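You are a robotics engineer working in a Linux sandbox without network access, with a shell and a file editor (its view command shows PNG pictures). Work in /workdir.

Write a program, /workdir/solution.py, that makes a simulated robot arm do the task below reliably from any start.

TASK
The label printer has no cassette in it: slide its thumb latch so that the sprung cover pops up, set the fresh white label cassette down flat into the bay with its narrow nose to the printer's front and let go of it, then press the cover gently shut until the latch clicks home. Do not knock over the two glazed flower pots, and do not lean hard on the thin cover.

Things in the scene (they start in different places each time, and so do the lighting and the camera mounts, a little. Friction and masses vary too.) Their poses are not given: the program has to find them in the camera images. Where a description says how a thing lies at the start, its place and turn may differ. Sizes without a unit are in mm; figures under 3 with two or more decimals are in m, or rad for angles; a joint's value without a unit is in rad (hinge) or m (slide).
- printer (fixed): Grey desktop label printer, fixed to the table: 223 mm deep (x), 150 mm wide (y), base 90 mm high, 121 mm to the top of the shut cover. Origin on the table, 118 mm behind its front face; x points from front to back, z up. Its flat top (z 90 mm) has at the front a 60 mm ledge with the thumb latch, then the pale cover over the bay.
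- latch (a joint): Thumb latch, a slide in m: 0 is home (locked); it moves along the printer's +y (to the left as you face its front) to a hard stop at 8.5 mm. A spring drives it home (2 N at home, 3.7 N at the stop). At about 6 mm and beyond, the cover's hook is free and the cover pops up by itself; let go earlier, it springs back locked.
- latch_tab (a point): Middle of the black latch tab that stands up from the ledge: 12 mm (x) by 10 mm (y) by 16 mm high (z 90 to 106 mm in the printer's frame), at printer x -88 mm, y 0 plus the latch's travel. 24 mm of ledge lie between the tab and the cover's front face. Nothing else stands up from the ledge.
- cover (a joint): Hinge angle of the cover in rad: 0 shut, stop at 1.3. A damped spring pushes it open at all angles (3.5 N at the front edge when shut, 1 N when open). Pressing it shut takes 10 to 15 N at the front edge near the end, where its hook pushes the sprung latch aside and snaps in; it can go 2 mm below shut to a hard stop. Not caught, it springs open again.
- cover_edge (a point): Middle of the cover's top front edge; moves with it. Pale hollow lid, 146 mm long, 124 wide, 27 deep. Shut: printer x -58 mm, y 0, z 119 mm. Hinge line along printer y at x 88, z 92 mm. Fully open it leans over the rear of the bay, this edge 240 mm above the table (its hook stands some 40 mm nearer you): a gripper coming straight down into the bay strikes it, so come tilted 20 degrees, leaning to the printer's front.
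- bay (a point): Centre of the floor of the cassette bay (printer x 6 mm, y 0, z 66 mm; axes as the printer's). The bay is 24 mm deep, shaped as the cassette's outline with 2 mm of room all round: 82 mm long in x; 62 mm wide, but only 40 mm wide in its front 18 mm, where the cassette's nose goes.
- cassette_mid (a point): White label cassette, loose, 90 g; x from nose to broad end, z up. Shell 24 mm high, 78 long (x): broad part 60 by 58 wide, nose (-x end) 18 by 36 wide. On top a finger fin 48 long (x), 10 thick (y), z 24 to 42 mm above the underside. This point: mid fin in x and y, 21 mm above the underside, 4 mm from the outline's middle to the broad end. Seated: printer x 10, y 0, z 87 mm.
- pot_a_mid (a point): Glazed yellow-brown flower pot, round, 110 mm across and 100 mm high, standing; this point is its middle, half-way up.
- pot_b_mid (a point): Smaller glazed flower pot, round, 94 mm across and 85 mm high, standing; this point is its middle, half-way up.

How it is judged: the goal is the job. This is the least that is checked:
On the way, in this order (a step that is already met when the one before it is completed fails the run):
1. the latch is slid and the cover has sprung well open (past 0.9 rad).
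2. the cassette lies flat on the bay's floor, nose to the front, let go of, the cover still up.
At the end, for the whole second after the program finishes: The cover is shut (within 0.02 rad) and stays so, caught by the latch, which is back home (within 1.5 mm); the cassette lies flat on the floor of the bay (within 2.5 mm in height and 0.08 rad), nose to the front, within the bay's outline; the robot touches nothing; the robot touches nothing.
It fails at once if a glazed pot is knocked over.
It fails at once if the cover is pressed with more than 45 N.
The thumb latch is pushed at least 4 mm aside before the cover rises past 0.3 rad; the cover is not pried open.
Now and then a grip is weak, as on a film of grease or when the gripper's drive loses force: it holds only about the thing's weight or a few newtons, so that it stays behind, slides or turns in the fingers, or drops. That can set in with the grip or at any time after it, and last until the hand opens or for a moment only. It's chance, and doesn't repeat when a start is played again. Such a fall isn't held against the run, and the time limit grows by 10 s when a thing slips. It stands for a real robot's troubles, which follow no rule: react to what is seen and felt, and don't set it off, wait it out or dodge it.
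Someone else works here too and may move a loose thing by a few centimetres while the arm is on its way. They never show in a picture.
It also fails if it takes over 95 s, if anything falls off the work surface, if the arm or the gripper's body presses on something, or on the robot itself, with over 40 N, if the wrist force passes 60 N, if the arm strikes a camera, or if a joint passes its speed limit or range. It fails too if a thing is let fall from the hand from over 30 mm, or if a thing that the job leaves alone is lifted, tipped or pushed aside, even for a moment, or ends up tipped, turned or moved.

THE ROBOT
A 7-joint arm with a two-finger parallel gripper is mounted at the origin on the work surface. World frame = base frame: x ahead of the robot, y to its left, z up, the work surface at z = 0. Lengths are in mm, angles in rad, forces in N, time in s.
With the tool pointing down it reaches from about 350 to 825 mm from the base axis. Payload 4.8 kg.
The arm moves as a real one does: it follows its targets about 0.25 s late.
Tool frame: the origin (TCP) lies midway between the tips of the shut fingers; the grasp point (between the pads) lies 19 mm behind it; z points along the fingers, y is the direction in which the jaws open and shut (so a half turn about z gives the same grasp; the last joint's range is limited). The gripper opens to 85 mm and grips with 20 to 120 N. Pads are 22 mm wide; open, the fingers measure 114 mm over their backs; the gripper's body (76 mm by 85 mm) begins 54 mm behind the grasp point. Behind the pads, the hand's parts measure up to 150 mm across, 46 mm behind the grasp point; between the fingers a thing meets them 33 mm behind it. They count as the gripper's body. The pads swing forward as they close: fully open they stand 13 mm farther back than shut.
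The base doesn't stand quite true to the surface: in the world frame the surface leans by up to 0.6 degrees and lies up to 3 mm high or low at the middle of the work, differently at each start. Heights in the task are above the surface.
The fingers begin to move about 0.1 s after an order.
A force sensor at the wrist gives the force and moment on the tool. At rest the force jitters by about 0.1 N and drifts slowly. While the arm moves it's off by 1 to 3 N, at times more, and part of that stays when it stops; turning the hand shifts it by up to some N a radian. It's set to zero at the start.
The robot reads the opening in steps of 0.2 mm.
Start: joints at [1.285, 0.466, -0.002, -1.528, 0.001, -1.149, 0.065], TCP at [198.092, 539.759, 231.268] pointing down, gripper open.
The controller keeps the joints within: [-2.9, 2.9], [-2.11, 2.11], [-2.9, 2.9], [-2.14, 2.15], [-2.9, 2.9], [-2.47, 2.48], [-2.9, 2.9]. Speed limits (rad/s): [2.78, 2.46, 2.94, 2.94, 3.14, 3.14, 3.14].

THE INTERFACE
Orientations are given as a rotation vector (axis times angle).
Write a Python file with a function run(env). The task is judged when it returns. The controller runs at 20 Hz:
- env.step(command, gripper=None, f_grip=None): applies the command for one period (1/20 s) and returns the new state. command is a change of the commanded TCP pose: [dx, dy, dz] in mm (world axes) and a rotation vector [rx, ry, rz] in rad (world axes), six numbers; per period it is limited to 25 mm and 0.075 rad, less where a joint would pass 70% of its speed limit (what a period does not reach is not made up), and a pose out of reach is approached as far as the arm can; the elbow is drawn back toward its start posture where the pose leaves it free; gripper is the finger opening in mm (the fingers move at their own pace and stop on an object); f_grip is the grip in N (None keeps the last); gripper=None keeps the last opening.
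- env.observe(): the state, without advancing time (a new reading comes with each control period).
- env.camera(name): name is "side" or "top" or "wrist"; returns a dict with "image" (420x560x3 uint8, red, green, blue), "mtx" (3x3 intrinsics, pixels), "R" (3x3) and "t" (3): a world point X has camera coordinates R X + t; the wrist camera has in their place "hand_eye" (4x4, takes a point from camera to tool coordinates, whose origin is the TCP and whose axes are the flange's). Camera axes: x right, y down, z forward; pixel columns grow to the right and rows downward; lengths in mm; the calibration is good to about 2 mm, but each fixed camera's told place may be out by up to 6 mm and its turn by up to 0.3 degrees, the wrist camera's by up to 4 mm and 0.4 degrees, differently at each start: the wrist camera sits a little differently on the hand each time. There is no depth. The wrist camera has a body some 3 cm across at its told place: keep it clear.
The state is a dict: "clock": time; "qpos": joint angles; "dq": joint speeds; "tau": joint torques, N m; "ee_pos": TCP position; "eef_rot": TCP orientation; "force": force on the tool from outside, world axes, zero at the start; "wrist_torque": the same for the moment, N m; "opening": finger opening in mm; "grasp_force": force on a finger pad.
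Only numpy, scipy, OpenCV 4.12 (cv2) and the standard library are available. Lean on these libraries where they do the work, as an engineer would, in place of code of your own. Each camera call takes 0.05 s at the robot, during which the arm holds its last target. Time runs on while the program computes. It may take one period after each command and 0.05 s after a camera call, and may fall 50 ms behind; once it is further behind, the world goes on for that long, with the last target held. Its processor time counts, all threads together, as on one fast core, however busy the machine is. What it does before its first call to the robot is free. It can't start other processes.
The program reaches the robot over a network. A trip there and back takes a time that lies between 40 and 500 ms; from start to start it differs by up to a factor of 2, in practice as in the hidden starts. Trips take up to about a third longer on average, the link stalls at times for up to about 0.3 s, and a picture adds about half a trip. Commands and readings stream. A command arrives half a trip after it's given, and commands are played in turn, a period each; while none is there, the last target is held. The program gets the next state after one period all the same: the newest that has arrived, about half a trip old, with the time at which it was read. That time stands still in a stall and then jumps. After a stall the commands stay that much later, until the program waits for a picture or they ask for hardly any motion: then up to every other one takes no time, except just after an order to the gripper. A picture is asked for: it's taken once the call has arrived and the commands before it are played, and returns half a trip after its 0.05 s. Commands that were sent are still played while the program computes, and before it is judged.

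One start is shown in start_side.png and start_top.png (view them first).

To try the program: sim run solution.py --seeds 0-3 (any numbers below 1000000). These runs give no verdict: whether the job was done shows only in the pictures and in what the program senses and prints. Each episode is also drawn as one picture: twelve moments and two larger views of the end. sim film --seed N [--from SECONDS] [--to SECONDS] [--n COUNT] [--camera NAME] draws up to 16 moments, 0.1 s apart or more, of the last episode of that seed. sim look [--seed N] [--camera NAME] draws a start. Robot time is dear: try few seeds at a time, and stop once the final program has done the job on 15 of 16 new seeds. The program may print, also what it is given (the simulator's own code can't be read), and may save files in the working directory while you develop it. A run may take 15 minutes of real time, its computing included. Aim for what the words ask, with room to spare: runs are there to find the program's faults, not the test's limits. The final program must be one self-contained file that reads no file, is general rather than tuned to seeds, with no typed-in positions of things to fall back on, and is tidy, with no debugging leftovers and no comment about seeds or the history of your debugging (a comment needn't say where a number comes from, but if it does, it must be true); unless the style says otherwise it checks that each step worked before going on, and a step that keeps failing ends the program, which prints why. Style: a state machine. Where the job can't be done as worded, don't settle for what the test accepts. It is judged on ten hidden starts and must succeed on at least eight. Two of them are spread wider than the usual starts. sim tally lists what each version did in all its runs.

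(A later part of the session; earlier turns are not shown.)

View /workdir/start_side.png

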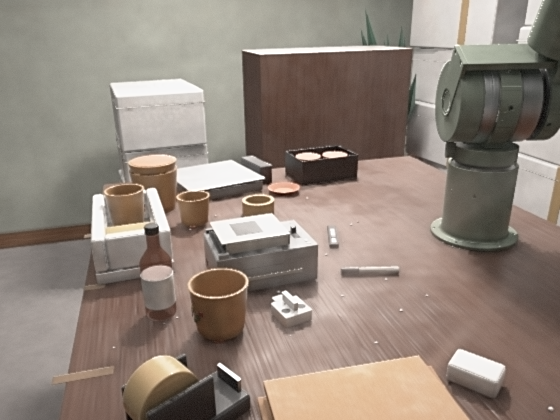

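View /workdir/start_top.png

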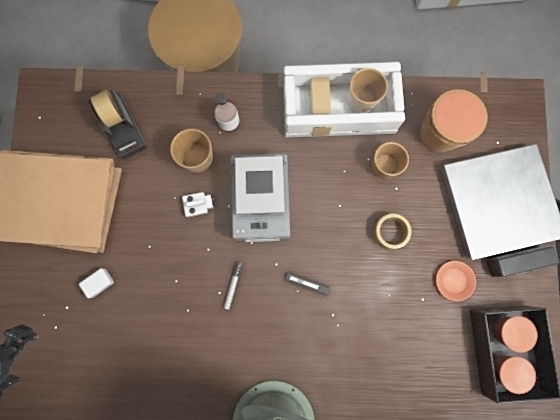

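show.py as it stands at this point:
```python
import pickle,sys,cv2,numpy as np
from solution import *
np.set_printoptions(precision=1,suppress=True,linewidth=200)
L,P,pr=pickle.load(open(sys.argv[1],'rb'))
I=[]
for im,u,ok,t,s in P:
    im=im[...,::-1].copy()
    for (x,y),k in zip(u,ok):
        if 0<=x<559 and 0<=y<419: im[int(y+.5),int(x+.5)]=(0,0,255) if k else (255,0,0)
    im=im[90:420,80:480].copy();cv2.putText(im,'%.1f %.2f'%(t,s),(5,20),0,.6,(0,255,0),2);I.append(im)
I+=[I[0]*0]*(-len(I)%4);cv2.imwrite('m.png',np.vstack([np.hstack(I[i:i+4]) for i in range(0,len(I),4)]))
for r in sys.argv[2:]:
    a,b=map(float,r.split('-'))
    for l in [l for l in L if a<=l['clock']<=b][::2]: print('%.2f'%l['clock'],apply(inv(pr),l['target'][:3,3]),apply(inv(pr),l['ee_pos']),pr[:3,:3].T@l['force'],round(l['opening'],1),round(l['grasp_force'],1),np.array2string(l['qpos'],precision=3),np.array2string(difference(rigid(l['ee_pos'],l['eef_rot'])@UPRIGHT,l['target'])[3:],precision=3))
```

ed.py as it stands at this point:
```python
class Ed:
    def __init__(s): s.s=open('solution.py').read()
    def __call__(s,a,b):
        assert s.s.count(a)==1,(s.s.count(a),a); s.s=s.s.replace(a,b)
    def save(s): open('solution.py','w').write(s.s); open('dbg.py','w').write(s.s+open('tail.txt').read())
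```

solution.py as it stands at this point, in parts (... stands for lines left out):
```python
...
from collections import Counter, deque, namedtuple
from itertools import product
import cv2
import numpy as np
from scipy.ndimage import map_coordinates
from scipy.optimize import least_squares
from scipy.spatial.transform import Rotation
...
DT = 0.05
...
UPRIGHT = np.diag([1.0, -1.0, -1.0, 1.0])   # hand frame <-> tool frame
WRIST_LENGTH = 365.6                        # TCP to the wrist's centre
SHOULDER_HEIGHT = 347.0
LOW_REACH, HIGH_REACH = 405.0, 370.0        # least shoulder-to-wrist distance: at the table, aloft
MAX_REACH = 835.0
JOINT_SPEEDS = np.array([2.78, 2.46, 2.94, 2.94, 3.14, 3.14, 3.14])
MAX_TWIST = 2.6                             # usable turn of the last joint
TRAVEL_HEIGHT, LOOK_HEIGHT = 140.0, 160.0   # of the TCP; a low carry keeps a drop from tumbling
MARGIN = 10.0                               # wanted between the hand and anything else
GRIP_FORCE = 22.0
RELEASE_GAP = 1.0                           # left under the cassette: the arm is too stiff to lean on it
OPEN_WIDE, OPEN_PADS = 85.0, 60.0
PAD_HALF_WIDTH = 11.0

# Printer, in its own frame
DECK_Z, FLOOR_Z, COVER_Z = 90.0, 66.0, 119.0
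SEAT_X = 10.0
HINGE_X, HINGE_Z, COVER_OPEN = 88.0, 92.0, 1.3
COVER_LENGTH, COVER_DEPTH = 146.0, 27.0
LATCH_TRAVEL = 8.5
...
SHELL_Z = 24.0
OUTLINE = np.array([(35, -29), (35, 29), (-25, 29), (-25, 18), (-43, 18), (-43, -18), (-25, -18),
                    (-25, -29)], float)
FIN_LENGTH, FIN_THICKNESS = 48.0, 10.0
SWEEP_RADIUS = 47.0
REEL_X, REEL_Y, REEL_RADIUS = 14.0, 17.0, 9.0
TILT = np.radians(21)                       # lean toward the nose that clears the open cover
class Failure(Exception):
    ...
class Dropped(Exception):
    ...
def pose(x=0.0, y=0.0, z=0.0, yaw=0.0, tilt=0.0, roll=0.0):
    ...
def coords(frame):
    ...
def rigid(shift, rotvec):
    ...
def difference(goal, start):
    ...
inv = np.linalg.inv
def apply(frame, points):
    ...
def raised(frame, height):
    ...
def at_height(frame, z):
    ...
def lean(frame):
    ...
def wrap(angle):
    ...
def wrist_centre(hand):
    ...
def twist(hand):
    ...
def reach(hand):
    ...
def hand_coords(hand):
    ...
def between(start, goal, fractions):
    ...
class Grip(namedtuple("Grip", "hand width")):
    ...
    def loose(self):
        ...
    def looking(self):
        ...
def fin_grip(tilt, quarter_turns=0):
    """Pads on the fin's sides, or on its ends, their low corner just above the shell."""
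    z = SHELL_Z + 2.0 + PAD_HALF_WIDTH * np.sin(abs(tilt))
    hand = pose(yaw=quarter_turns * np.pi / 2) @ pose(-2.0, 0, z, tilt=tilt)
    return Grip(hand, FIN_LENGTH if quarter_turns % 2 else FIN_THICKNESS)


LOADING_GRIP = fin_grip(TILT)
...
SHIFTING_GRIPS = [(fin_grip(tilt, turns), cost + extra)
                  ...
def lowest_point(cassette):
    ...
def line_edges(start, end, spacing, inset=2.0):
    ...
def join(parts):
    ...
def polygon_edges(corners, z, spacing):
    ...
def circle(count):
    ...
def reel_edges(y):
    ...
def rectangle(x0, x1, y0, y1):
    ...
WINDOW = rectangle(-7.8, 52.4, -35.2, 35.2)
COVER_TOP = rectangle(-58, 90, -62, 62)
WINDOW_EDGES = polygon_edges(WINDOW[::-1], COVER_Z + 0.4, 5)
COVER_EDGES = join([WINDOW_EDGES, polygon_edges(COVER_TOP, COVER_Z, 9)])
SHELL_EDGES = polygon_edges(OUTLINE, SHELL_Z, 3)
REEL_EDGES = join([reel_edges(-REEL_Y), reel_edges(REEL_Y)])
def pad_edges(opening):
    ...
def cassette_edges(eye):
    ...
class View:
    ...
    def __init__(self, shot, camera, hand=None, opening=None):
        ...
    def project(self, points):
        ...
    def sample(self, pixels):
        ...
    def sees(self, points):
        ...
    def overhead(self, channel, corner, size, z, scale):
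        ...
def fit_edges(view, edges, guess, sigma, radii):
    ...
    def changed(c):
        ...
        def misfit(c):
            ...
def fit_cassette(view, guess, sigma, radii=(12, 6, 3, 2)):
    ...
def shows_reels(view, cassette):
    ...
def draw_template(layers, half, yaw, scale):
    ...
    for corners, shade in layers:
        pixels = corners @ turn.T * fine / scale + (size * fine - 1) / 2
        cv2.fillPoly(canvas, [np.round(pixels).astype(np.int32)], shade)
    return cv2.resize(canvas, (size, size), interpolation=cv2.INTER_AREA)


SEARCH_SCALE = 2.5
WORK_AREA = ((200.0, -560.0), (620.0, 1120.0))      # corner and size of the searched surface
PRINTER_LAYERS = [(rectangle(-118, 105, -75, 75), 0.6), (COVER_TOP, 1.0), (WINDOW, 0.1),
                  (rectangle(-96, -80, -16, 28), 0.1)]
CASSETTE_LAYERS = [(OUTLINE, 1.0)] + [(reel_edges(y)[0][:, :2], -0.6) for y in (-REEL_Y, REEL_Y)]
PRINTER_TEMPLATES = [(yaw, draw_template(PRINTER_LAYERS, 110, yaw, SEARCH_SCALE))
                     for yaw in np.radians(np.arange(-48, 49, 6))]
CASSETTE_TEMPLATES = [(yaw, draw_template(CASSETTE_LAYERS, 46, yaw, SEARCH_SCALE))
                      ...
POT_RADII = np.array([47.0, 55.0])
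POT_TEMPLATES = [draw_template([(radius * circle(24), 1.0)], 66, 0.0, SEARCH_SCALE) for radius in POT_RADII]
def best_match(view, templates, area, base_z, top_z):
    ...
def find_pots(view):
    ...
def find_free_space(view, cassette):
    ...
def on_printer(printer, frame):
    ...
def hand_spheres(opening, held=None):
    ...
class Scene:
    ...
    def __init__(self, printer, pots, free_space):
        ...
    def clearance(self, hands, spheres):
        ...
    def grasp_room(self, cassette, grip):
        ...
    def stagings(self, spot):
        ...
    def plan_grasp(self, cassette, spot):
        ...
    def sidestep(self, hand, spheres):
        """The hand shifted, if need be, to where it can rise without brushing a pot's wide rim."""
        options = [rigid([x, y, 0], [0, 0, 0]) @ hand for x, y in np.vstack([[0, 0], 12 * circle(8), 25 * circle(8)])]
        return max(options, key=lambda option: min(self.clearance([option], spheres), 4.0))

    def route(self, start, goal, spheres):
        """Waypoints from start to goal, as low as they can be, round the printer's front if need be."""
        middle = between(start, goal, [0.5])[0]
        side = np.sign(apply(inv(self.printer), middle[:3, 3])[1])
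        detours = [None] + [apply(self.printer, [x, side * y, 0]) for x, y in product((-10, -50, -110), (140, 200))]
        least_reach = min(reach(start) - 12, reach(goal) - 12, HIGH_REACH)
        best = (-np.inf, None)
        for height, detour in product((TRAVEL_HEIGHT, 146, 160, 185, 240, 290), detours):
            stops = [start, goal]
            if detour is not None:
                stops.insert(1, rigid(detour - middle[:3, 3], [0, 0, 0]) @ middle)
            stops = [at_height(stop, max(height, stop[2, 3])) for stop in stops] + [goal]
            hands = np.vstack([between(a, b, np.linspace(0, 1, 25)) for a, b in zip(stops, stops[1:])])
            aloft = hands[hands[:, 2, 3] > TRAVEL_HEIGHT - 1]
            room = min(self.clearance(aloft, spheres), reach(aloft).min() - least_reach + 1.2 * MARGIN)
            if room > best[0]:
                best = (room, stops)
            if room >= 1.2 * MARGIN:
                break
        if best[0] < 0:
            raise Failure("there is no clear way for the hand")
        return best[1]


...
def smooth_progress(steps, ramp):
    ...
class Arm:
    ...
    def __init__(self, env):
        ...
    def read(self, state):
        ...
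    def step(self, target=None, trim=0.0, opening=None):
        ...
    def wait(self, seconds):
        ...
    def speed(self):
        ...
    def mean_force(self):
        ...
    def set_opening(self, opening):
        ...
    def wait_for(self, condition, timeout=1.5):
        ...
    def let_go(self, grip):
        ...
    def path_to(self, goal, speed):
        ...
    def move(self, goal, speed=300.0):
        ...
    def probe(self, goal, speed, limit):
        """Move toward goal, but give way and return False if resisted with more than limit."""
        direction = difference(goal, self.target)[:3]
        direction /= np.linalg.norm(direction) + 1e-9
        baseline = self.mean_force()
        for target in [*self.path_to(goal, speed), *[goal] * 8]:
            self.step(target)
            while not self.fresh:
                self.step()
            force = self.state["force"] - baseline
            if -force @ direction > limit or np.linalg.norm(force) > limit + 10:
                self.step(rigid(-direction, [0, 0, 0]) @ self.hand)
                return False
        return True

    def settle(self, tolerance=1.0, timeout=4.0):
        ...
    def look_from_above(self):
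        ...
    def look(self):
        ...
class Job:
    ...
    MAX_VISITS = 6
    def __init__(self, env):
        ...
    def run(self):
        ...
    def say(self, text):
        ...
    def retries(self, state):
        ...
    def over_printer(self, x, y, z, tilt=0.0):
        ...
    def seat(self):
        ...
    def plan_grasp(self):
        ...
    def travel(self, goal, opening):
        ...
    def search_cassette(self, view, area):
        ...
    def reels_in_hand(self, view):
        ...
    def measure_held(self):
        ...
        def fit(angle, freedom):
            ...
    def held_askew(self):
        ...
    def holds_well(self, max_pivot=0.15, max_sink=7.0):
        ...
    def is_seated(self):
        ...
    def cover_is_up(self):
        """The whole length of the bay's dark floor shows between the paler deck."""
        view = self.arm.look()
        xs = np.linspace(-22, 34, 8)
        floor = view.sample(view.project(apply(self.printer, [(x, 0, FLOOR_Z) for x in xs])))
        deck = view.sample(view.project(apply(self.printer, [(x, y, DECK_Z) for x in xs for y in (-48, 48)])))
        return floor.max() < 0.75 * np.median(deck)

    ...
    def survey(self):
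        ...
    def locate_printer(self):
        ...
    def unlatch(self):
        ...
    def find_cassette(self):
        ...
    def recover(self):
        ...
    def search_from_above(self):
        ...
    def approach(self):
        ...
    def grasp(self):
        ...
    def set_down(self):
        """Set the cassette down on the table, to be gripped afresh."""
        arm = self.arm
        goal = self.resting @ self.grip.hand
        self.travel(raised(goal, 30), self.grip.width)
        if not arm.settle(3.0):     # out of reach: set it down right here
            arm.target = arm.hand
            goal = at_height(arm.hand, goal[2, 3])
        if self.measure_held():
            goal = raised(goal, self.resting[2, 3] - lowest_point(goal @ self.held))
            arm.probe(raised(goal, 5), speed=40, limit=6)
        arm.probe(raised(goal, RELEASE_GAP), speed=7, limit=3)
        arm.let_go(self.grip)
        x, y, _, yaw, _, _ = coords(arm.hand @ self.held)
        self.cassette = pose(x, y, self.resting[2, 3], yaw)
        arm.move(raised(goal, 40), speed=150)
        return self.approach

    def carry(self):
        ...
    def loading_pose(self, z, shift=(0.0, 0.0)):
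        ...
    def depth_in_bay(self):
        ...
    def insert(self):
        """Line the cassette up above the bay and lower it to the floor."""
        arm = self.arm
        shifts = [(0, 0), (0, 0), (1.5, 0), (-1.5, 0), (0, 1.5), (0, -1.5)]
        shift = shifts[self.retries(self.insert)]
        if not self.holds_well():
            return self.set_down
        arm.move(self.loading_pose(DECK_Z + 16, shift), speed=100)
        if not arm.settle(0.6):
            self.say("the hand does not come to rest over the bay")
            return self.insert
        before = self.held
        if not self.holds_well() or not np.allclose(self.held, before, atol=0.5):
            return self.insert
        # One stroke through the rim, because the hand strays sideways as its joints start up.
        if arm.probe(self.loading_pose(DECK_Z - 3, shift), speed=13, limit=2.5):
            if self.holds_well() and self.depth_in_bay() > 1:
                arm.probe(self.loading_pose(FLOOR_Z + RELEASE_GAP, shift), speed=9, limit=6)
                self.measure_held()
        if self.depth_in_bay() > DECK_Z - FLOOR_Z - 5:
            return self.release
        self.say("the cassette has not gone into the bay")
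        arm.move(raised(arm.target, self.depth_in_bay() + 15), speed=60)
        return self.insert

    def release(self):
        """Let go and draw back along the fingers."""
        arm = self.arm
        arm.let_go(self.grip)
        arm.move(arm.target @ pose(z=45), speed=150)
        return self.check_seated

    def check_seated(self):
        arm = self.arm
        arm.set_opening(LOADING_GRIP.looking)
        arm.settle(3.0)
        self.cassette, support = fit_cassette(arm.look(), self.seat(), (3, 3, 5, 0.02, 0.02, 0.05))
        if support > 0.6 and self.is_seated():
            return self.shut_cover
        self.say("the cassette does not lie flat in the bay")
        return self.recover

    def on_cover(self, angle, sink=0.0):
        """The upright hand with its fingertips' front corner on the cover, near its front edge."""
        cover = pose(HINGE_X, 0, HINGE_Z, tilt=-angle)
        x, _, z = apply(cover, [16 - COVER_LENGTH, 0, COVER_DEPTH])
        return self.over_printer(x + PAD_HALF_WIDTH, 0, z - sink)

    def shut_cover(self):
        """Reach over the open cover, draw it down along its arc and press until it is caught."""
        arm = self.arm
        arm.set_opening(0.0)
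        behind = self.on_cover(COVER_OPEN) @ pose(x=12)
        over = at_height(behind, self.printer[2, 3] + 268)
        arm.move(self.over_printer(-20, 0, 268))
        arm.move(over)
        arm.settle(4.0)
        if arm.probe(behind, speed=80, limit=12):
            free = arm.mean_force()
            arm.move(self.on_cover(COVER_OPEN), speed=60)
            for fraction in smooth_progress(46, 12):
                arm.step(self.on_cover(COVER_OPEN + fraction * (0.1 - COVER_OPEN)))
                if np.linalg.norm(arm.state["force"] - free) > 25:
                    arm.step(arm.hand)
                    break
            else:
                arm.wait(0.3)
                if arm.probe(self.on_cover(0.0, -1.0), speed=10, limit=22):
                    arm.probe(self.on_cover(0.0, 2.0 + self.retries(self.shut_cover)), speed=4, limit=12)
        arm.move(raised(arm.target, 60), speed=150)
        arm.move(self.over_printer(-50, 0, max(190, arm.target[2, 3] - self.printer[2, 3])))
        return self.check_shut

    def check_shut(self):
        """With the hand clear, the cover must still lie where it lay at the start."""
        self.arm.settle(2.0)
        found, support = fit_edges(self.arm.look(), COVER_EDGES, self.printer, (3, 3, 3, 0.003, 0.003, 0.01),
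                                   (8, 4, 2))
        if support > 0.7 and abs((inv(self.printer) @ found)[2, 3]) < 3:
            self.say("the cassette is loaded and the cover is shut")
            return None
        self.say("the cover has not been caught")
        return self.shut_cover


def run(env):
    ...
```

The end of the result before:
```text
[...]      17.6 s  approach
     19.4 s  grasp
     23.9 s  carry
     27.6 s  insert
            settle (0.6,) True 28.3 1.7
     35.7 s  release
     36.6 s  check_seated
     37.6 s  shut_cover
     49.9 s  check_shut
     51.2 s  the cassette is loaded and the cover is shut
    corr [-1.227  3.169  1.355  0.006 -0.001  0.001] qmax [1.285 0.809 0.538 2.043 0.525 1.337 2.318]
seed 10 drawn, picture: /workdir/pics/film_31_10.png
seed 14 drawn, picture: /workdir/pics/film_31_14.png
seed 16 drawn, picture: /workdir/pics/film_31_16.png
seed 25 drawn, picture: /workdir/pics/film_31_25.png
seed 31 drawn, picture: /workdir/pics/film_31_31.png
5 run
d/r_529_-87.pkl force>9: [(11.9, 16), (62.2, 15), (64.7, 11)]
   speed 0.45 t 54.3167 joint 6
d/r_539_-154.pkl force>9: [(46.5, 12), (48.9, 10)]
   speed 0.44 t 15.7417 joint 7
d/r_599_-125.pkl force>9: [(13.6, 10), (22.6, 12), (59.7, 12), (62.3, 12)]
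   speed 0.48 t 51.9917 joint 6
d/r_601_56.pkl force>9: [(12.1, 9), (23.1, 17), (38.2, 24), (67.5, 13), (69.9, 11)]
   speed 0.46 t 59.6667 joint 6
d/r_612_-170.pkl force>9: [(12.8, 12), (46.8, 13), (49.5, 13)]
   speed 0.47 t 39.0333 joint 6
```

```bash
cd /workdir; python3 show.py d/r_601_56.pkl 22.8-24.2 36.6-38.6 | cut -c1-75; sed -n '/^seed 14/,/carry/p' o.txt | tail -22
```

```text
22.82 [-37.  356.5  27. ] [-37.  356.6  24.3] [0.5 0.  0.1] 26.1 0.0 [ 0.73
22.94 [-37.  356.5  27. ] [-36.9 356.7  24.4] [ 0.3 -0.   0.1] 26.1 0.0 [ 0
23.02 [-37.  356.5  27. ] [-36.7 356.8  24.5] [0.3 0.1 0.1] 18.8 0.0 [ 0.73
23.13 [-37.  356.5  27. ] [-36.4 357.   24.8] [ 0.   0.2 -0.6] 9.4 24.7 [ 0
23.23 [-37.  356.5  27.2] [-36.3 357.1  24.9] [ 0.2 -0.  -0.7] 9.4 24.7 [ 0
23.34 [-37.  356.5  30.5] [-37.  356.7  25. ] [ 0.1 -0.2 -0.7] 9.4 24.7 [ 0
23.43 [-37.  356.5  38.2] [-37.3 356.5  25.2] [ 0.  -0.1 -0.8] 9.4 24.7 [ 0
23.53 [-37.  356.5  47. ] [-37.4 356.4  25.3] [ 0.5 -0.1 -0.8] 9.4 24.7 [ 0
23.64 [-36.9 356.5  52.7] [-37.5 356.4  25.7] [ 0.4 -0.  -0.9] 9.8 7.0 [ 0.
23.73 [-36.9 356.5  54. ] [-37.6 356.3  27. ] [ 0.4 -0.5 -1.2] 9.8 5.9 [ 0.
23.84 [-36.9 356.5  54. ] [-37.8 356.1  31. ] [ 0.2  0.1 -0.8] 9.8 5.1 [ 0.
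23.93 [-36.9 356.5  54. ] [-37.6 356.2  37.3] [ 0.1 -0.1 -0.8] 9.8 3.7 [ 0.
24.02 [-36.9 356.5  54. ] [-36.6 356.7  45.1] [ 0.3 -0.1 -0.3] 3.6 0.0 [ 0.
24.13 [-36.9 356.5  54.1] [-35.3 357.3  52.6] [ 0.6  0.2 -0.3] 0.0 0.0 [ 0.
36.61 [-38.7 355.8  28.3] [-39.4 355.5  28.4] [-0.2  0.4 -0.8] 9.4 24.0 [ 0
36.72 [-38.7 355.8  28.3] [-39.3 355.5  27.7] [ 0.1  0.4 -0.9] 9.4 24.0 [ 0
36.81 [-38.7 355.8  28.3] [-39.4 355.5  27.1] [-0.1  0.4 -0.8] 9.4 24.0 [ 0
36.91 [-38.7 355.8  27.8] [-39.7 355.3  26.4] [-0.   0.5 -0.8] 9.4 24.0 [ 0
37.01 [-38.7 355.8  27.2] [-39.9 355.2  25.9] [ 0.   0.5 -1. ] 9.4 24.0 [ 0
37.12 [-38.7 355.8  26.5] [-39.6 355.4  26.4] [ 0.1  0.3 -1.1] 9.4 24.0 [ 0
37.19 [-38.7 355.9  25.8] [-39.2 355.6  27.1] [ 0.1  0.3 -0.8] 9.4 24.0 [ 0
37.31 [-38.7 355.9  25.2] [-38.6 356.   27.7] [-0.1  0.3 -0.5] 9.4 24.0 [ 0
37.41 [-38.7 355.9  24.6] [-38.5 356.   27.4] [-0.   0.2 -0.7] 9.4 24.0 [ 0
37.52 [-38.7 355.9  24.4] [-38.5 356.   26.8] [-0.2  0.2 -0.7] 9.4 24.0 [ 0
37.62 [-38.7 355.9  24.3] [-38.4 356.1  26.3] [-0.3  0.1 -0.9] 9.4 24.0 [ 0
37.71 [-38.7 355.9  24.3] [-38.4 356.1  25.8] [-0.1  0.5 -0.6] 9.4 24.0 [ 0
37.81 [-38.7 355.9  24.3] [-38.5 356.1  25.4] [-0.2  0.3 -0.8] 9.4 24.0 [ 0
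37.92 [-38.7 355.9  24.3] [-38.6 356.   24.9] [ 0.2  0.1 -0.7] 9.4 24.0 [ 0
37.99 [-38.7 355.9  24.3] [-38.7 355.9  24.6] [ 0.1  0.3 -0.7] 9.4 24.0 [ 0
38.12 [-38.7 355.9  24.3] [-38.8 356.   24.2] [-3.   2.3 11.8] 9.4 25.8 [ 0
38.21 [-38.7 355.9  24.3] [-38.8 356.   24.1] [ 0.6  0.8 -0.1] 10.9 0.0 [ 0
38.29 [-38.7 355.9  24.3] [-39.1 355.7  23.8] [-0.2  0.2  0.2] 22.6 0.0 [ 0
38.41 [-38.7 355.8  26.2] [-39.2 355.7  23.5] [-0.5  0.9  2.6] 26.1 1.3 [ 0
38.51 [-38.7 355.8  34.4] [-39.1 355.7  23.8] [ 0.1  0.4 -0. ] 26.1 0.0 [ 0
            guard 31.5 True goal [-37.169 355.734  23.941] err [0.197 0.142 0.189] maxF 0.7
            fit 0.99 [475.889 393.045  26.409   1.732  -0.004  -0.007] d [ 0.038  0.003  1.135  0.    -0.    -0.001]
            fit 0.99 [475.889 393.048  26.396   1.732  -0.004  -0.007] d [ 0.041  0.002  1.121  0.001 -0.    -0.001]
            fit 1.0 [475.735 393.846  28.385   1.733  -0.004  -0.007] d [ 0.805  0.01   1.992  0.001 -0.    -0.   ]
     33.0 s  set_down
            fit 1.0 [477.21  394.151  29.353   0.689  -0.     -0.   ] d [ 0.751 -0.017  1.999 -0.    -0.    -0.   ]
            guard 36.7 True goal [-38.736 355.844  28.347] err [-0.431 -0.451 -0.671] maxF 0.6
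            guard 38.0 True goal [-38.747 355.854  24.347] err [0.09  0.141 0.409] maxF 0.6
     38.9 s  approach
            fit 1.0 [476.566 393.751  -3.179   0.691   0.005  -0.002] d [ 1.112  0.815  0.458  0.001  0.005 -0.002]
     41.1 s  grasp
            guard 43.0 True goal [-38.598 356.911  32.329] err [-0.327  0.14   0.307] maxF 1.1
            guard 44.0 True goal [-38.609 356.921  28.329] err [-1.316 -0.775 -0.71 ] maxF 0.3
            fit 1.0 [477.521 395.575  27.886   0.688  -0.002  -0.001] d [ 0.447 -0.008  0.942 -0.001 -0.011 -0.002]
            fit 1.0 [477.71  395.736  27.732   0.688   0.01   -0.001] d [ 0.694 -0.003  0.785 -0.001 -0.    -0.002]
            fit 1.0 [477.724 395.773  29.309   0.688   0.01   -0.001] d [ 0.049  0.018  1.577 -0.     0.    -0.   ]
     45.6 s  carry
seed 14 drawn, picture: /workdir/pics/film_31_14.png
seed 16 drawn, picture: /workdir/pics/film_31_16.png
seed 25 drawn, picture: /workdir/pics/film_31_25.png
seed 31 drawn, picture: /workdir/pics/film_31_31.png
5 run
```

```bash
cd /workdir; python3 - <<'E'
from ed import Ed
R=Ed()
def between(a,b,new):
    i=R.s.index(a);j=R.s.index(b,i);R.s=R.s[:i]+new+R.s[j:]
R("z = SHELL_Z + 2.0 +","z = SHELL_Z + 2.5 +")
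R("RELEASE_GAP = 1.0                           # left under the cassette: the arm is too stiff to lean on it\n",
  "BAY_GAP, TABLE_GAP = 1.0, 2.0               # left under the cassette on letting go: the arm is stiff\n")
R("raised(goal, RELEASE_GAP)","raised(goal, TABLE_GAP)");R("FLOOR_Z + RELEASE_GAP","FLOOR_Z + BAY_GAP")
R("arm.probe(raised(goal, 5), speed=40, limit=6)","arm.probe(raised(goal, 7), speed=40, limit=6)")
R("floor.max() < 0.75","floor.max() < 0.82")
R("if self.holds_well() and self.depth_in_bay() > 1:","if self.holds_well(max_sink=15.0) and self.depth_in_bay() > 1:")
R("WORK_AREA = ((200.0, -560.0), (620.0, 1120.0)) ","WORK_AREA = ((190.0, -600.0), (640.0, 1200.0)) ")
R("TRAVEL_HEIGHT, LOOK_HEIGHT = 140.0, 160.0   # of the TCP; a low carry keeps a drop from tumbling","TRAVEL_HEIGHT, LOOK_HEIGHT = 140.0, 160.0   # of the TCP; carried low, a drop is less apt to tumble")
R('''        options = [rigid([x, y, 0], [0, 0, 0]) @ hand for x, y in np.vstack([[0, 0], 12 * circle(8), 25 * circle(8)])]
''','''        options = [pose(x, y) @ hand for x, y in np.vstack([[0, 0], 12 * circle(8), 25 * circle(8)])]
''')
R("rigid(detour - middle[:3, 3], [0, 0, 0]) @ middle","pose(*(detour - middle[:3, 3])) @ middle")
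R("rigid(-direction, [0, 0, 0]) @ self.hand","pose(*-direction) @ self.hand")
R('''    def check_seated(self):
''','''    def check_seated(self):
        """The cassette must lie flat in the bay before the cover comes down."""
''')
between("    def shut_cover","    def check_shut",'''    def swing_cover_down(self):
        """Draw the cover along its arc until it is nearly shut; False if something is in its way."""
        arm = self.arm
        free = arm.mean_force()
        arm.move(self.on_cover(COVER_OPEN), speed=60)
        for fraction in smooth_progress(46, 12):
            arm.step(self.on_cover(COVER_OPEN + fraction * (0.1 - COVER_OPEN)))
            if np.linalg.norm(arm.state["force"] - free) > 25:
                arm.step(arm.hand)
                return False
        arm.wait(0.3)
        return True

    def shut_cover(self):
        """Reach behind the open cover, draw it down, press it past the latch and then gently home."""
        arm = self.arm
        arm.set_opening(0.0)
        behind = self.on_cover(COVER_OPEN) @ pose(x=12)
        front = self.over_printer(-20, 0, 268)
        arm.move(front)
        arm.move(at_height(behind, front[2, 3]))
        arm.settle(4.0)
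        if (arm.probe(behind, speed=80, limit=12) and self.swing_cover_down()
                and arm.probe(self.on_cover(0.0, sink=-1.0), speed=10, limit=22)):
            arm.probe(self.on_cover(0.0, sink=2.0 + self.retries(self.shut_cover)), speed=4, limit=12)
        arm.move(raised(arm.target, 60), speed=150)
        arm.move(self.over_printer(-50, 0, max(190, arm.target[2, 3] - self.printer[2, 3])))
        return self.check_shut

''')
R.save()
E
python3 -m pyflakes solution.py 2>&1 | head; awk 'length>120' solution.py; python3 - <<'E'
import re
s=open('/workdir/solution.py').read()
print([n for n in set(re.findall(r'^\s*def (\w+)',s,re.M)+re.findall(r'\b[A-Z][A-Z_]{2,}\b',s)) if len(re.findall(r'\b'+n+r'\b',s))<2])
E
OMP_NUM_THREADS=1 python3 t1.py 2>&1 | tail -3 | cut -c1-200; OMP_NUM_THREADS=1 python3 t4.py | tail -2 | cut -c1-300; sim run solution.py --seeds 1000-1007 > f1.txt; grep -v "s  [a-z_]*$" f1.txt
```

```text
['WARP_INVERSE_MAP', 'BORDER_REPLICATE', 'INTER_AREA', 'INTER_LINEAR']
  File "/workdir/t1.py", line 9, in <module>
    sc=Scene(P,pots)
TypeError: Scene.__init__() missing 1 required positional argument: 'free_space'
28 [0. 0.] [ 500.   -317.5     1.92] [ 500.   -317.5     1.53]
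Counter({(3, np.float64(140.0)): 704, 'direct': 640, '[0. 0.]': 154, (4, np.float64(140.0)): 131, '[3.1 0. ]': 56, (3, np.float64(160.0)): 38, '[3.1 0.4]': 38, (4, np.float64(185.0)): 29, '[-1.6  0.4]': 13, (4, np.float64(146.0)): 12, (3, np.float64(146.0)): 11, '[0.  0.6]': 7, '[0.  0.7]': 4, '[0. 
seed 1000: ran (53.18 s, 0.12 s of it while the program computed)
  peaks (forces smoothed over 0.04 s; joint_speed as a share of its limit): {'wrist_N': 12.95, 'joint_speed': 0.48}; upsets: ['cassette was moved 30 mm at 4.2 s']
  printed:
     51.9 s  the cassette is loaded and the cover is shut
seed 1001: ran (51.54 s, 0.23 s of it while the program computed)
  peaks (forces smoothed over 0.04 s; joint_speed as a share of its limit): {'wrist_N': 16.11, 'joint_speed': 0.47}; upsets: ['cassette was moved 31 mm at 7.1 s']
  printed:
     50.2 s  the cassette is loaded and the cover is shut
seed 1002: ran (52.2 s, 0.12 s of it while the program computed)
  peaks (forces smoothed over 0.04 s; joint_speed as a share of its limit): {'wrist_N': 12.0, 'joint_speed': 0.45}
  printed:
     50.9 s  the cassette is loaded and the cover is shut
seed 1003: ran (68.05 s, 0.16 s of it while the program computed)
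  peaks (forces smoothed over 0.04 s; joint_speed as a share of its limit): {'wrist_N': 13.5, 'joint_speed': 0.45}; upsets: ['cassette was moved 34 mm at 3.1 s']
  printed:
     66.7 s  the cassette is loaded and the cover is shut
seed 1004: ran (53.83 s, 0.1 s of it while the program computed)
  peaks (forces smoothed over 0.04 s; joint_speed as a share of its limit): {'wrist_N': 19.18, 'joint_speed': 0.55}; upsets: ['cassette was moved 32 mm at 16.2 s']
  printed:
     52.5 s  the cassette is loaded and the cover is shut
seed 1005: ran (52.94 s, 0.1 s of it while the program computed)
  peaks (forces smoothed over 0.04 s; joint_speed as a share of its limit): {'wrist_N': 24.18, 'joint_speed': 0.55}
  printed:
     51.6 s  the cassette is loaded and the cover is shut
seed 1006: ran (52.74 s, 0.11 s of it while the program computed)
  peaks (forces smoothed over 0.04 s; joint_speed as a share of its limit): {'wrist_N': 14.82, 'joint_speed': 0.46}; upsets: ['cassette was moved 27 mm at 1.8 s']
  printed:
     51.4 s  the cassette is loaded and the cover is shut
seed 1007: ran (53.55 s, 0.11 s of it while the program computed)
  peaks (forces smoothed over 0.04 s; joint_speed as a share of its limit): {'wrist_N': 16.21, 'joint_speed': 0.44}; upsets: ['cassette was moved 19 mm at 1.2 s']
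  printed:
     52.2 s  the cassette is loaded and the cover is shut
seed 1000 drawn, picture: /workdir/pics/film_39_1000.png
seed 1001 drawn, picture: /workdir/pics/film_39_1001.png
seed 1002 drawn, picture: /workdir/pics/film_39_1002.png
seed 1003 drawn, picture: /workdir/pics/film_39_1003.png
seed 1004 drawn, picture: /workdir/pics/film_39_1004.png
seed 1005 drawn, picture: /workdir/pics/film_39_1005.png
seed 1006 drawn, picture: /workdir/pics/film_39_1006.png
seed 1007 drawn, picture: /workdir/pics/film_39_1007.png
8 run
```

```bash
cd /workdir; sim run solution.py --seeds 1008-1015 > f2.txt; grep -v "s  [a-z_]*$" f2.txt | grep -v drawn; cat f1.txt f2.txt | grep -c "set_down"; python3 - <<'E'
import re,subprocess,cv2,numpy as np,glob
txt=open('f1.txt').read()+open('f2.txt').read();out=[]
for m in re.finditer(r'seed (\d+): .*?([\d.]+) s  shut_cover',txt,re.S):
    s,t=m.group(1),float(m.group(2))
    o=subprocess.run(f'sim film --seed {s} --from {t-.1:.1f} --to {t:.1f} --n 1 --camera wrist',shell=True,capture_output=True,text=True).stdout
    a=cv2.imread(o.split('picture: ')[1].strip());f=cv2.imread(glob.glob(f'pics/film_*_{s}.png')[0])
    if not out: print(a.shape,f.shape)
    cv2.imwrite(f'd/seat_{s}.png',a);out.append(s)
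E
```

```text
seed 1008: ran (56.46 s, 0.1 s of it while the program computed)
  peaks (forces smoothed over 0.04 s; joint_speed as a share of its limit): {'wrist_N': 12.47, 'joint_speed': 0.41}; upsets: ['cassette was moved 19 mm at 16.1 s']
  printed:
     55.1 s  the cassette is loaded and the cover is shut
seed 1009: ran (54.17 s, 0.11 s of it while the program computed)
  peaks (forces smoothed over 0.04 s; joint_speed as a share of its limit): {'wrist_N': 13.84, 'joint_speed': 0.48}; upsets: ['cassette was moved 32 mm at 15.9 s']
  printed:
     52.8 s  the cassette is loaded and the cover is shut
seed 1010: ran (53.14 s, 0.1 s of it while the program computed)
  peaks (forces smoothed over 0.04 s; joint_speed as a share of its limit): {'wrist_N': 11.36, 'joint_speed': 0.41}
  printed:
     51.8 s  the cassette is loaded and the cover is shut
seed 1011: ran (51.93 s, 0.1 s of it while the program computed)
  peaks (forces smoothed over 0.04 s; joint_speed as a share of its limit): {'wrist_N': 12.98, 'joint_speed': 0.48}; upsets: ['cassette was moved 32 mm at 15.6 s']
  printed:
     50.6 s  the cassette is loaded and the cover is shut
seed 1012: ran (53.61 s, 0.1 s of it while the program computed)
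  peaks (forces smoothed over 0.04 s; joint_speed as a share of its limit): {'wrist_N': 12.15, 'joint_speed': 0.6}
  printed:
     52.3 s  the cassette is loaded and the cover is shut
seed 1013: ran (51.6 s, 0.11 s of it while the program computed)
  peaks (forces smoothed over 0.04 s; joint_speed as a share of its limit): {'wrist_N': 13.09, 'joint_speed': 0.48}; upsets: ['cassette was moved 30 mm at 15.5 s']
  printed:
     50.3 s  the cassette is loaded and the cover is shut
seed 1014: ran (50.94 s, 0.09 s of it while the program computed)
  peaks (forces smoothed over 0.04 s; joint_speed as a share of its limit): {'wrist_N': 10.99, 'joint_speed': 0.44}
  printed:
     49.6 s  the cassette is loaded and the cover is shut
seed 1015: ran (51.49 s, 0.11 s of it while the program computed)
  peaks (forces smoothed over 0.04 s; joint_speed as a share of its limit): {'wrist_N': 15.96, 'joint_speed': 0.46}; upsets: ['cassette was moved 29 mm at 14.8 s']
  printed:
     50.2 s  the cassette is loaded and the cover is shut
8 run
1
(450, 1200, 3) (1125, 1200, 3)
```

```bash
cd /workdir; ls d/seat_* pics/film_*_10* | head -50; sim tally; python3 -c "
import cv2,glob,numpy as np
fs=sorted(glob.glob('d/seat_10*.png'))
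ims=[cv2.imread(f) for f in fs]
print(ims[0].shape)
ims=[cv2.resize(i[:, :600],(400,300)) for i in ims]
for i,f in zip(ims,fs): cv2.putText(i,f[-8:-4],(5,290),0,0.7,(0,0,255),2)
cv2.imwrite('d/m_seat.png',np.vstack([np.hstack(ims[k:k+4]) for k in range(0,16,4)]))
"
```

View /workdir/d/m_seat.png

```text
d/seat_1000.png
d/seat_1001.png
d/seat_1002.png
d/seat_1003.png
d/seat_1004.png
d/seat_1005.png
d/seat_1006.png
d/seat_1007.png
d/seat_1008.png
d/seat_1009.png
d/seat_1010.png
d/seat_1011.png
d/seat_1012.png
d/seat_1013.png
d/seat_1014.png
d/seat_1015.png
pics/film_31_10.png
pics/film_39_1000.png
pics/film_39_1001.png
pics/film_39_1002.png
pics/film_39_1003.png
pics/film_39_1004.png
pics/film_39_1005.png
pics/film_39_1006.png
pics/film_39_1007.png
pics/film_47_1008.png
pics/film_47_1009.png
pics/film_47_1010.png
pics/film_47_1011.png
pics/film_47_1012.png
pics/film_47_1013.png
pics/film_47_1014.png
pics/film_47_1015.png
versions 1-4: 4 runs
version 5, dbg.py: 1 runs, on seeds 1; peak wrist force 31 N, highest fall 0 mm, largest shift of a thing to be left alone 0 mm
version 6, dbg.py: 3 runs, on seeds 0,5,18; peak wrist force 42 N, highest fall 0 mm, largest shift of a thing to be left alone 0 mm
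version 7, dbg.py: 4 runs, on seeds 12,15,18,24; peak wrist force 63 N, highest fall 0 mm, largest shift of a thing to be left alone 0 mm
version 8, dbg.py: 3 runs, on seeds 12,18,24; peak wrist force 13 N, highest fall 2 mm, largest shift of a thing to be left alone 0 mm
version 9, dbg.py: 6 runs, on seeds 2-4,6-7,18; peak wrist force 15 N, highest fall 0 mm, largest shift of a thing to be left alone 0 mm
version 10, fA.py: 1 runs, on seeds 7; peak wrist force 15 N, highest fall 113 mm, largest shift of a thing to be left alone 0 mm
version 11, fB.py: 1 runs, on seeds 6; peak wrist force 11 N, highest fall 18 mm, largest shift of a thing to be left alone 0 mm
version 12, fC.py: 1 runs, on seeds 8; peak wrist force 12 N, highest fall 10 mm, largest shift of a thing to be left alone 0 mm
version 13, fB.py: 1 runs, on seeds 6; peak wrist force 14 N, highest fall 7 mm, largest shift of a thing to be left alone 0 mm
version 14, fC.py: 1 runs, on seeds 8; peak wrist force 13 N, highest fall 8 mm, largest shift of a thing to be left alone 0 mm
version 15, dbg.py: 5 runs, on seeds 10,14,16,25,31; peak wrist force 21 N, highest fall 0 mm, largest shift of a thing to be left alone 0 mm
version 16, solution.py as it stands: 16 runs, on seeds 1000-1015; peak wrist force 24 N, highest fall 1 mm, largest shift of a thing to be left alone 0 mm
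(450, 1200, 3)
```

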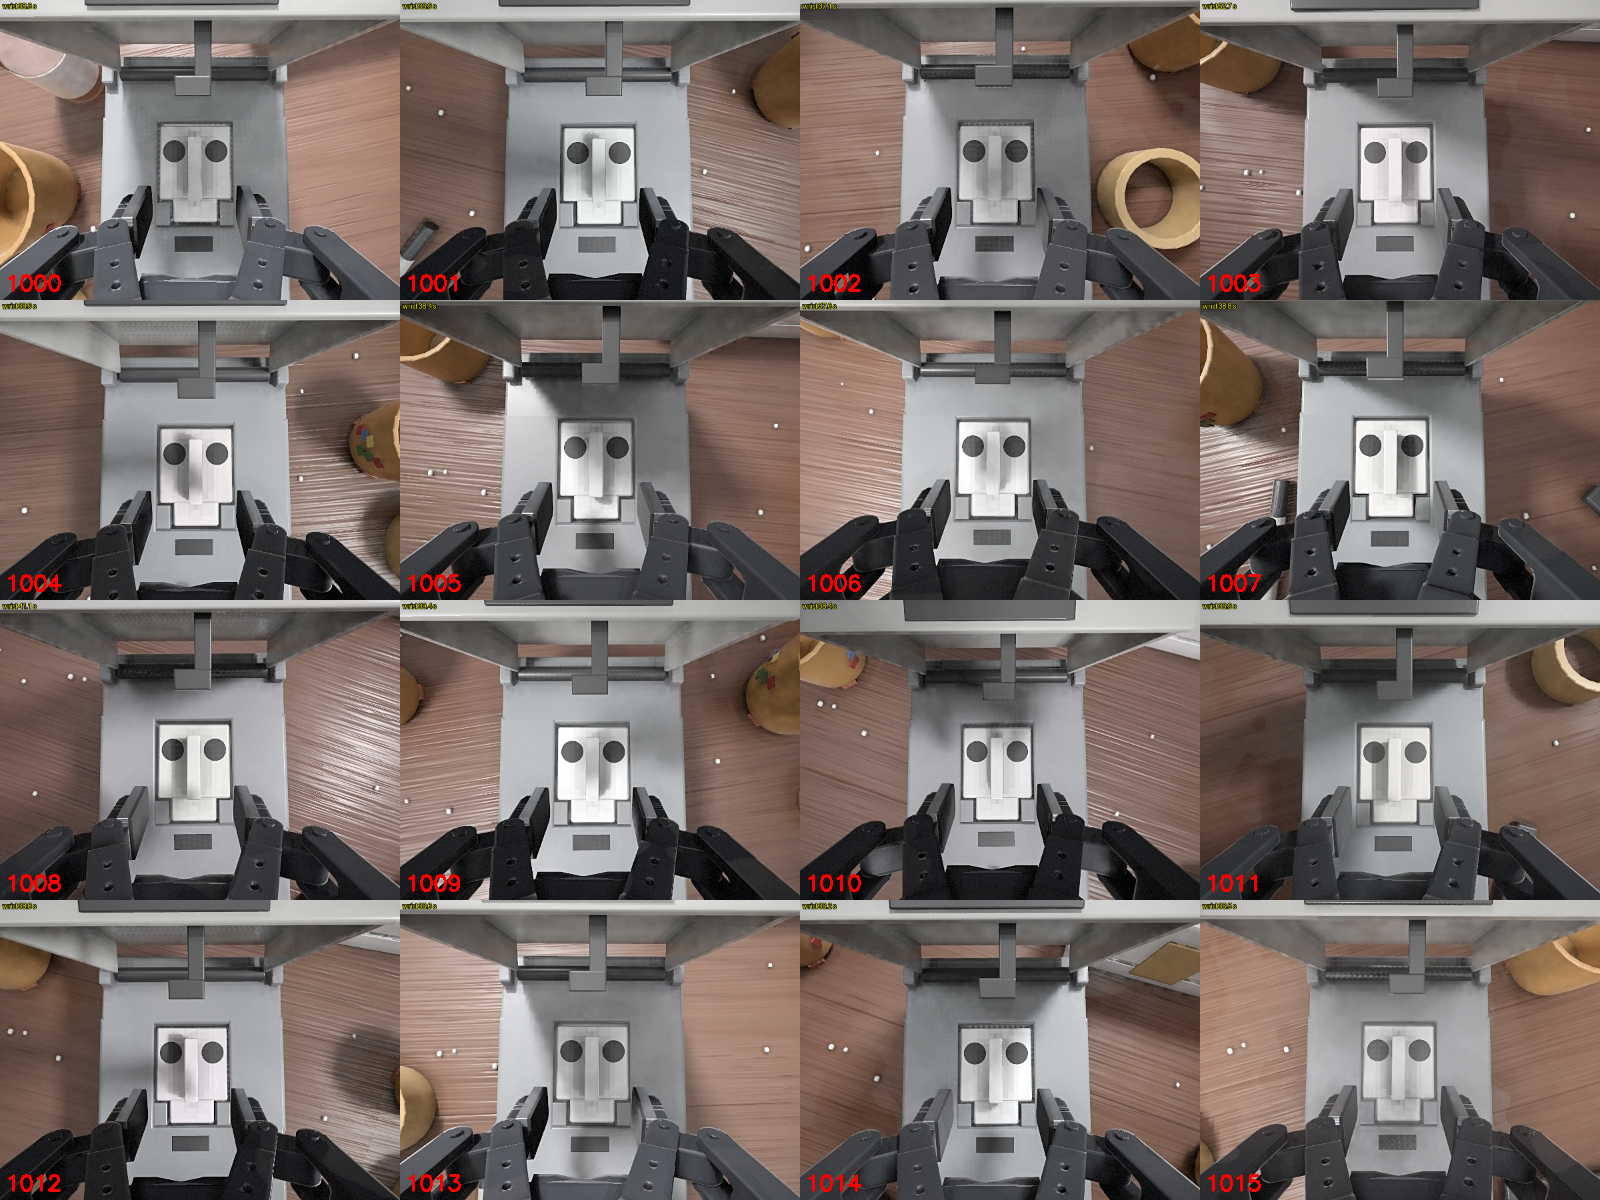

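```bash
cd /workdir; python3 -c "
import cv2,glob,numpy as np
fs=sorted(glob.glob('pics/film_*_10??.png'))
ims=[cv2.resize(cv2.imread(f)[675:],(666,250)) for f in fs]
for i,f in zip(ims,fs): cv2.putText(i,f[-8:-4],(5,240),0,0.7,(0,0,255),2)
ims+= [np.zeros_like(ims[0])]*2
cv2.imwrite('d/m_end.png',np.vstack([np.hstack(ims[k:k+3]) for k in range(0,18,3)]))
"
```

View /workdir/d/m_end.png

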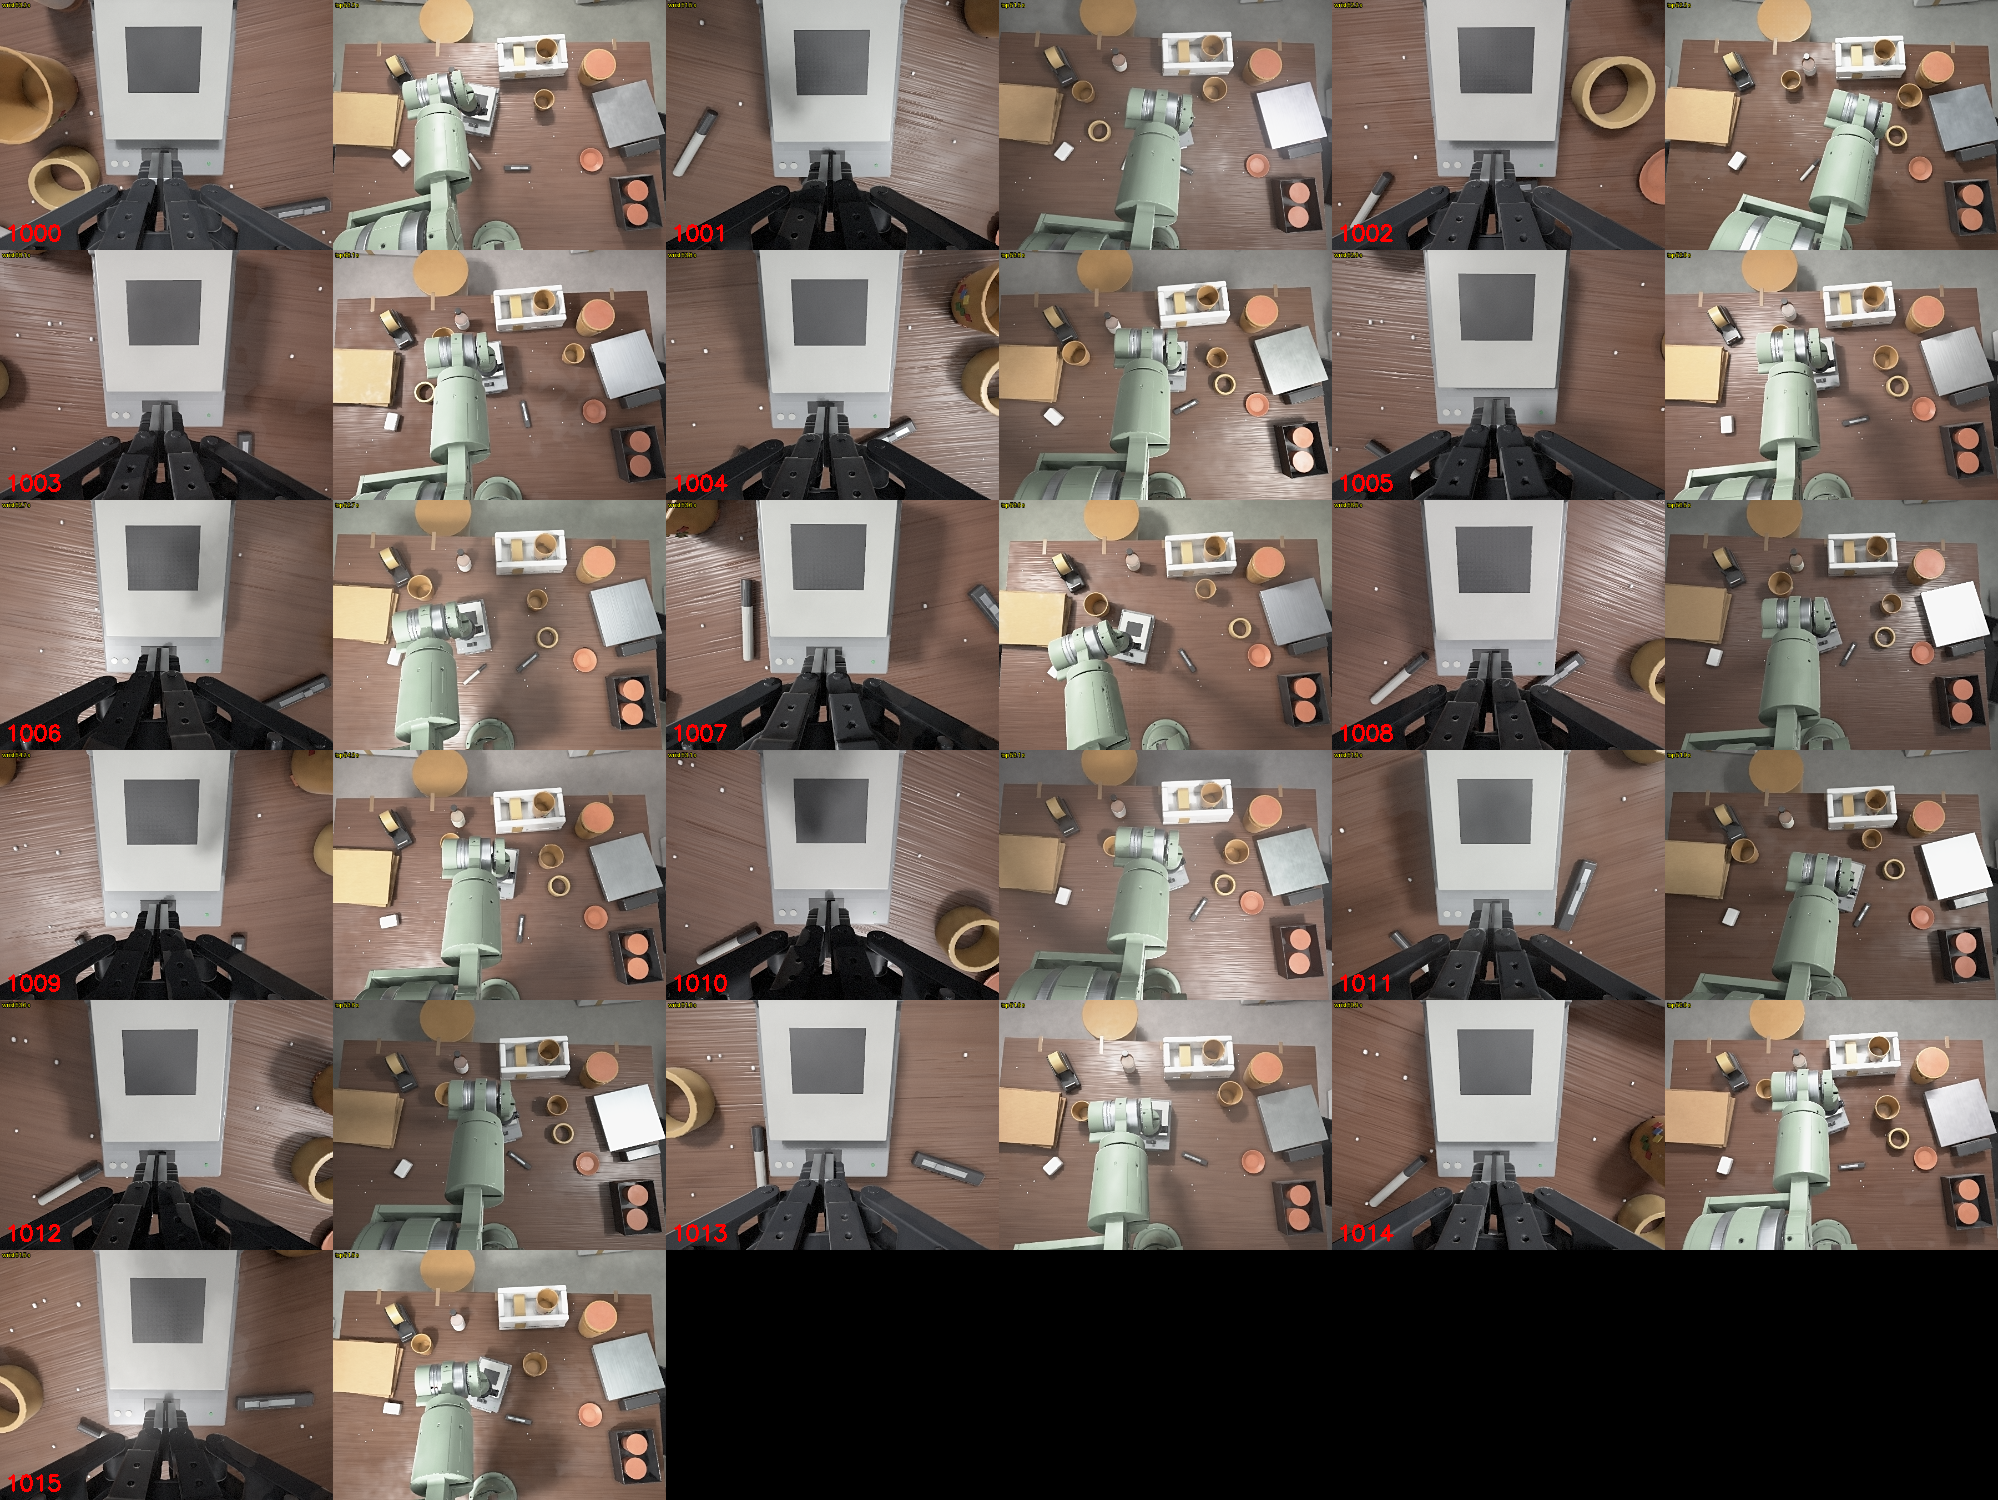

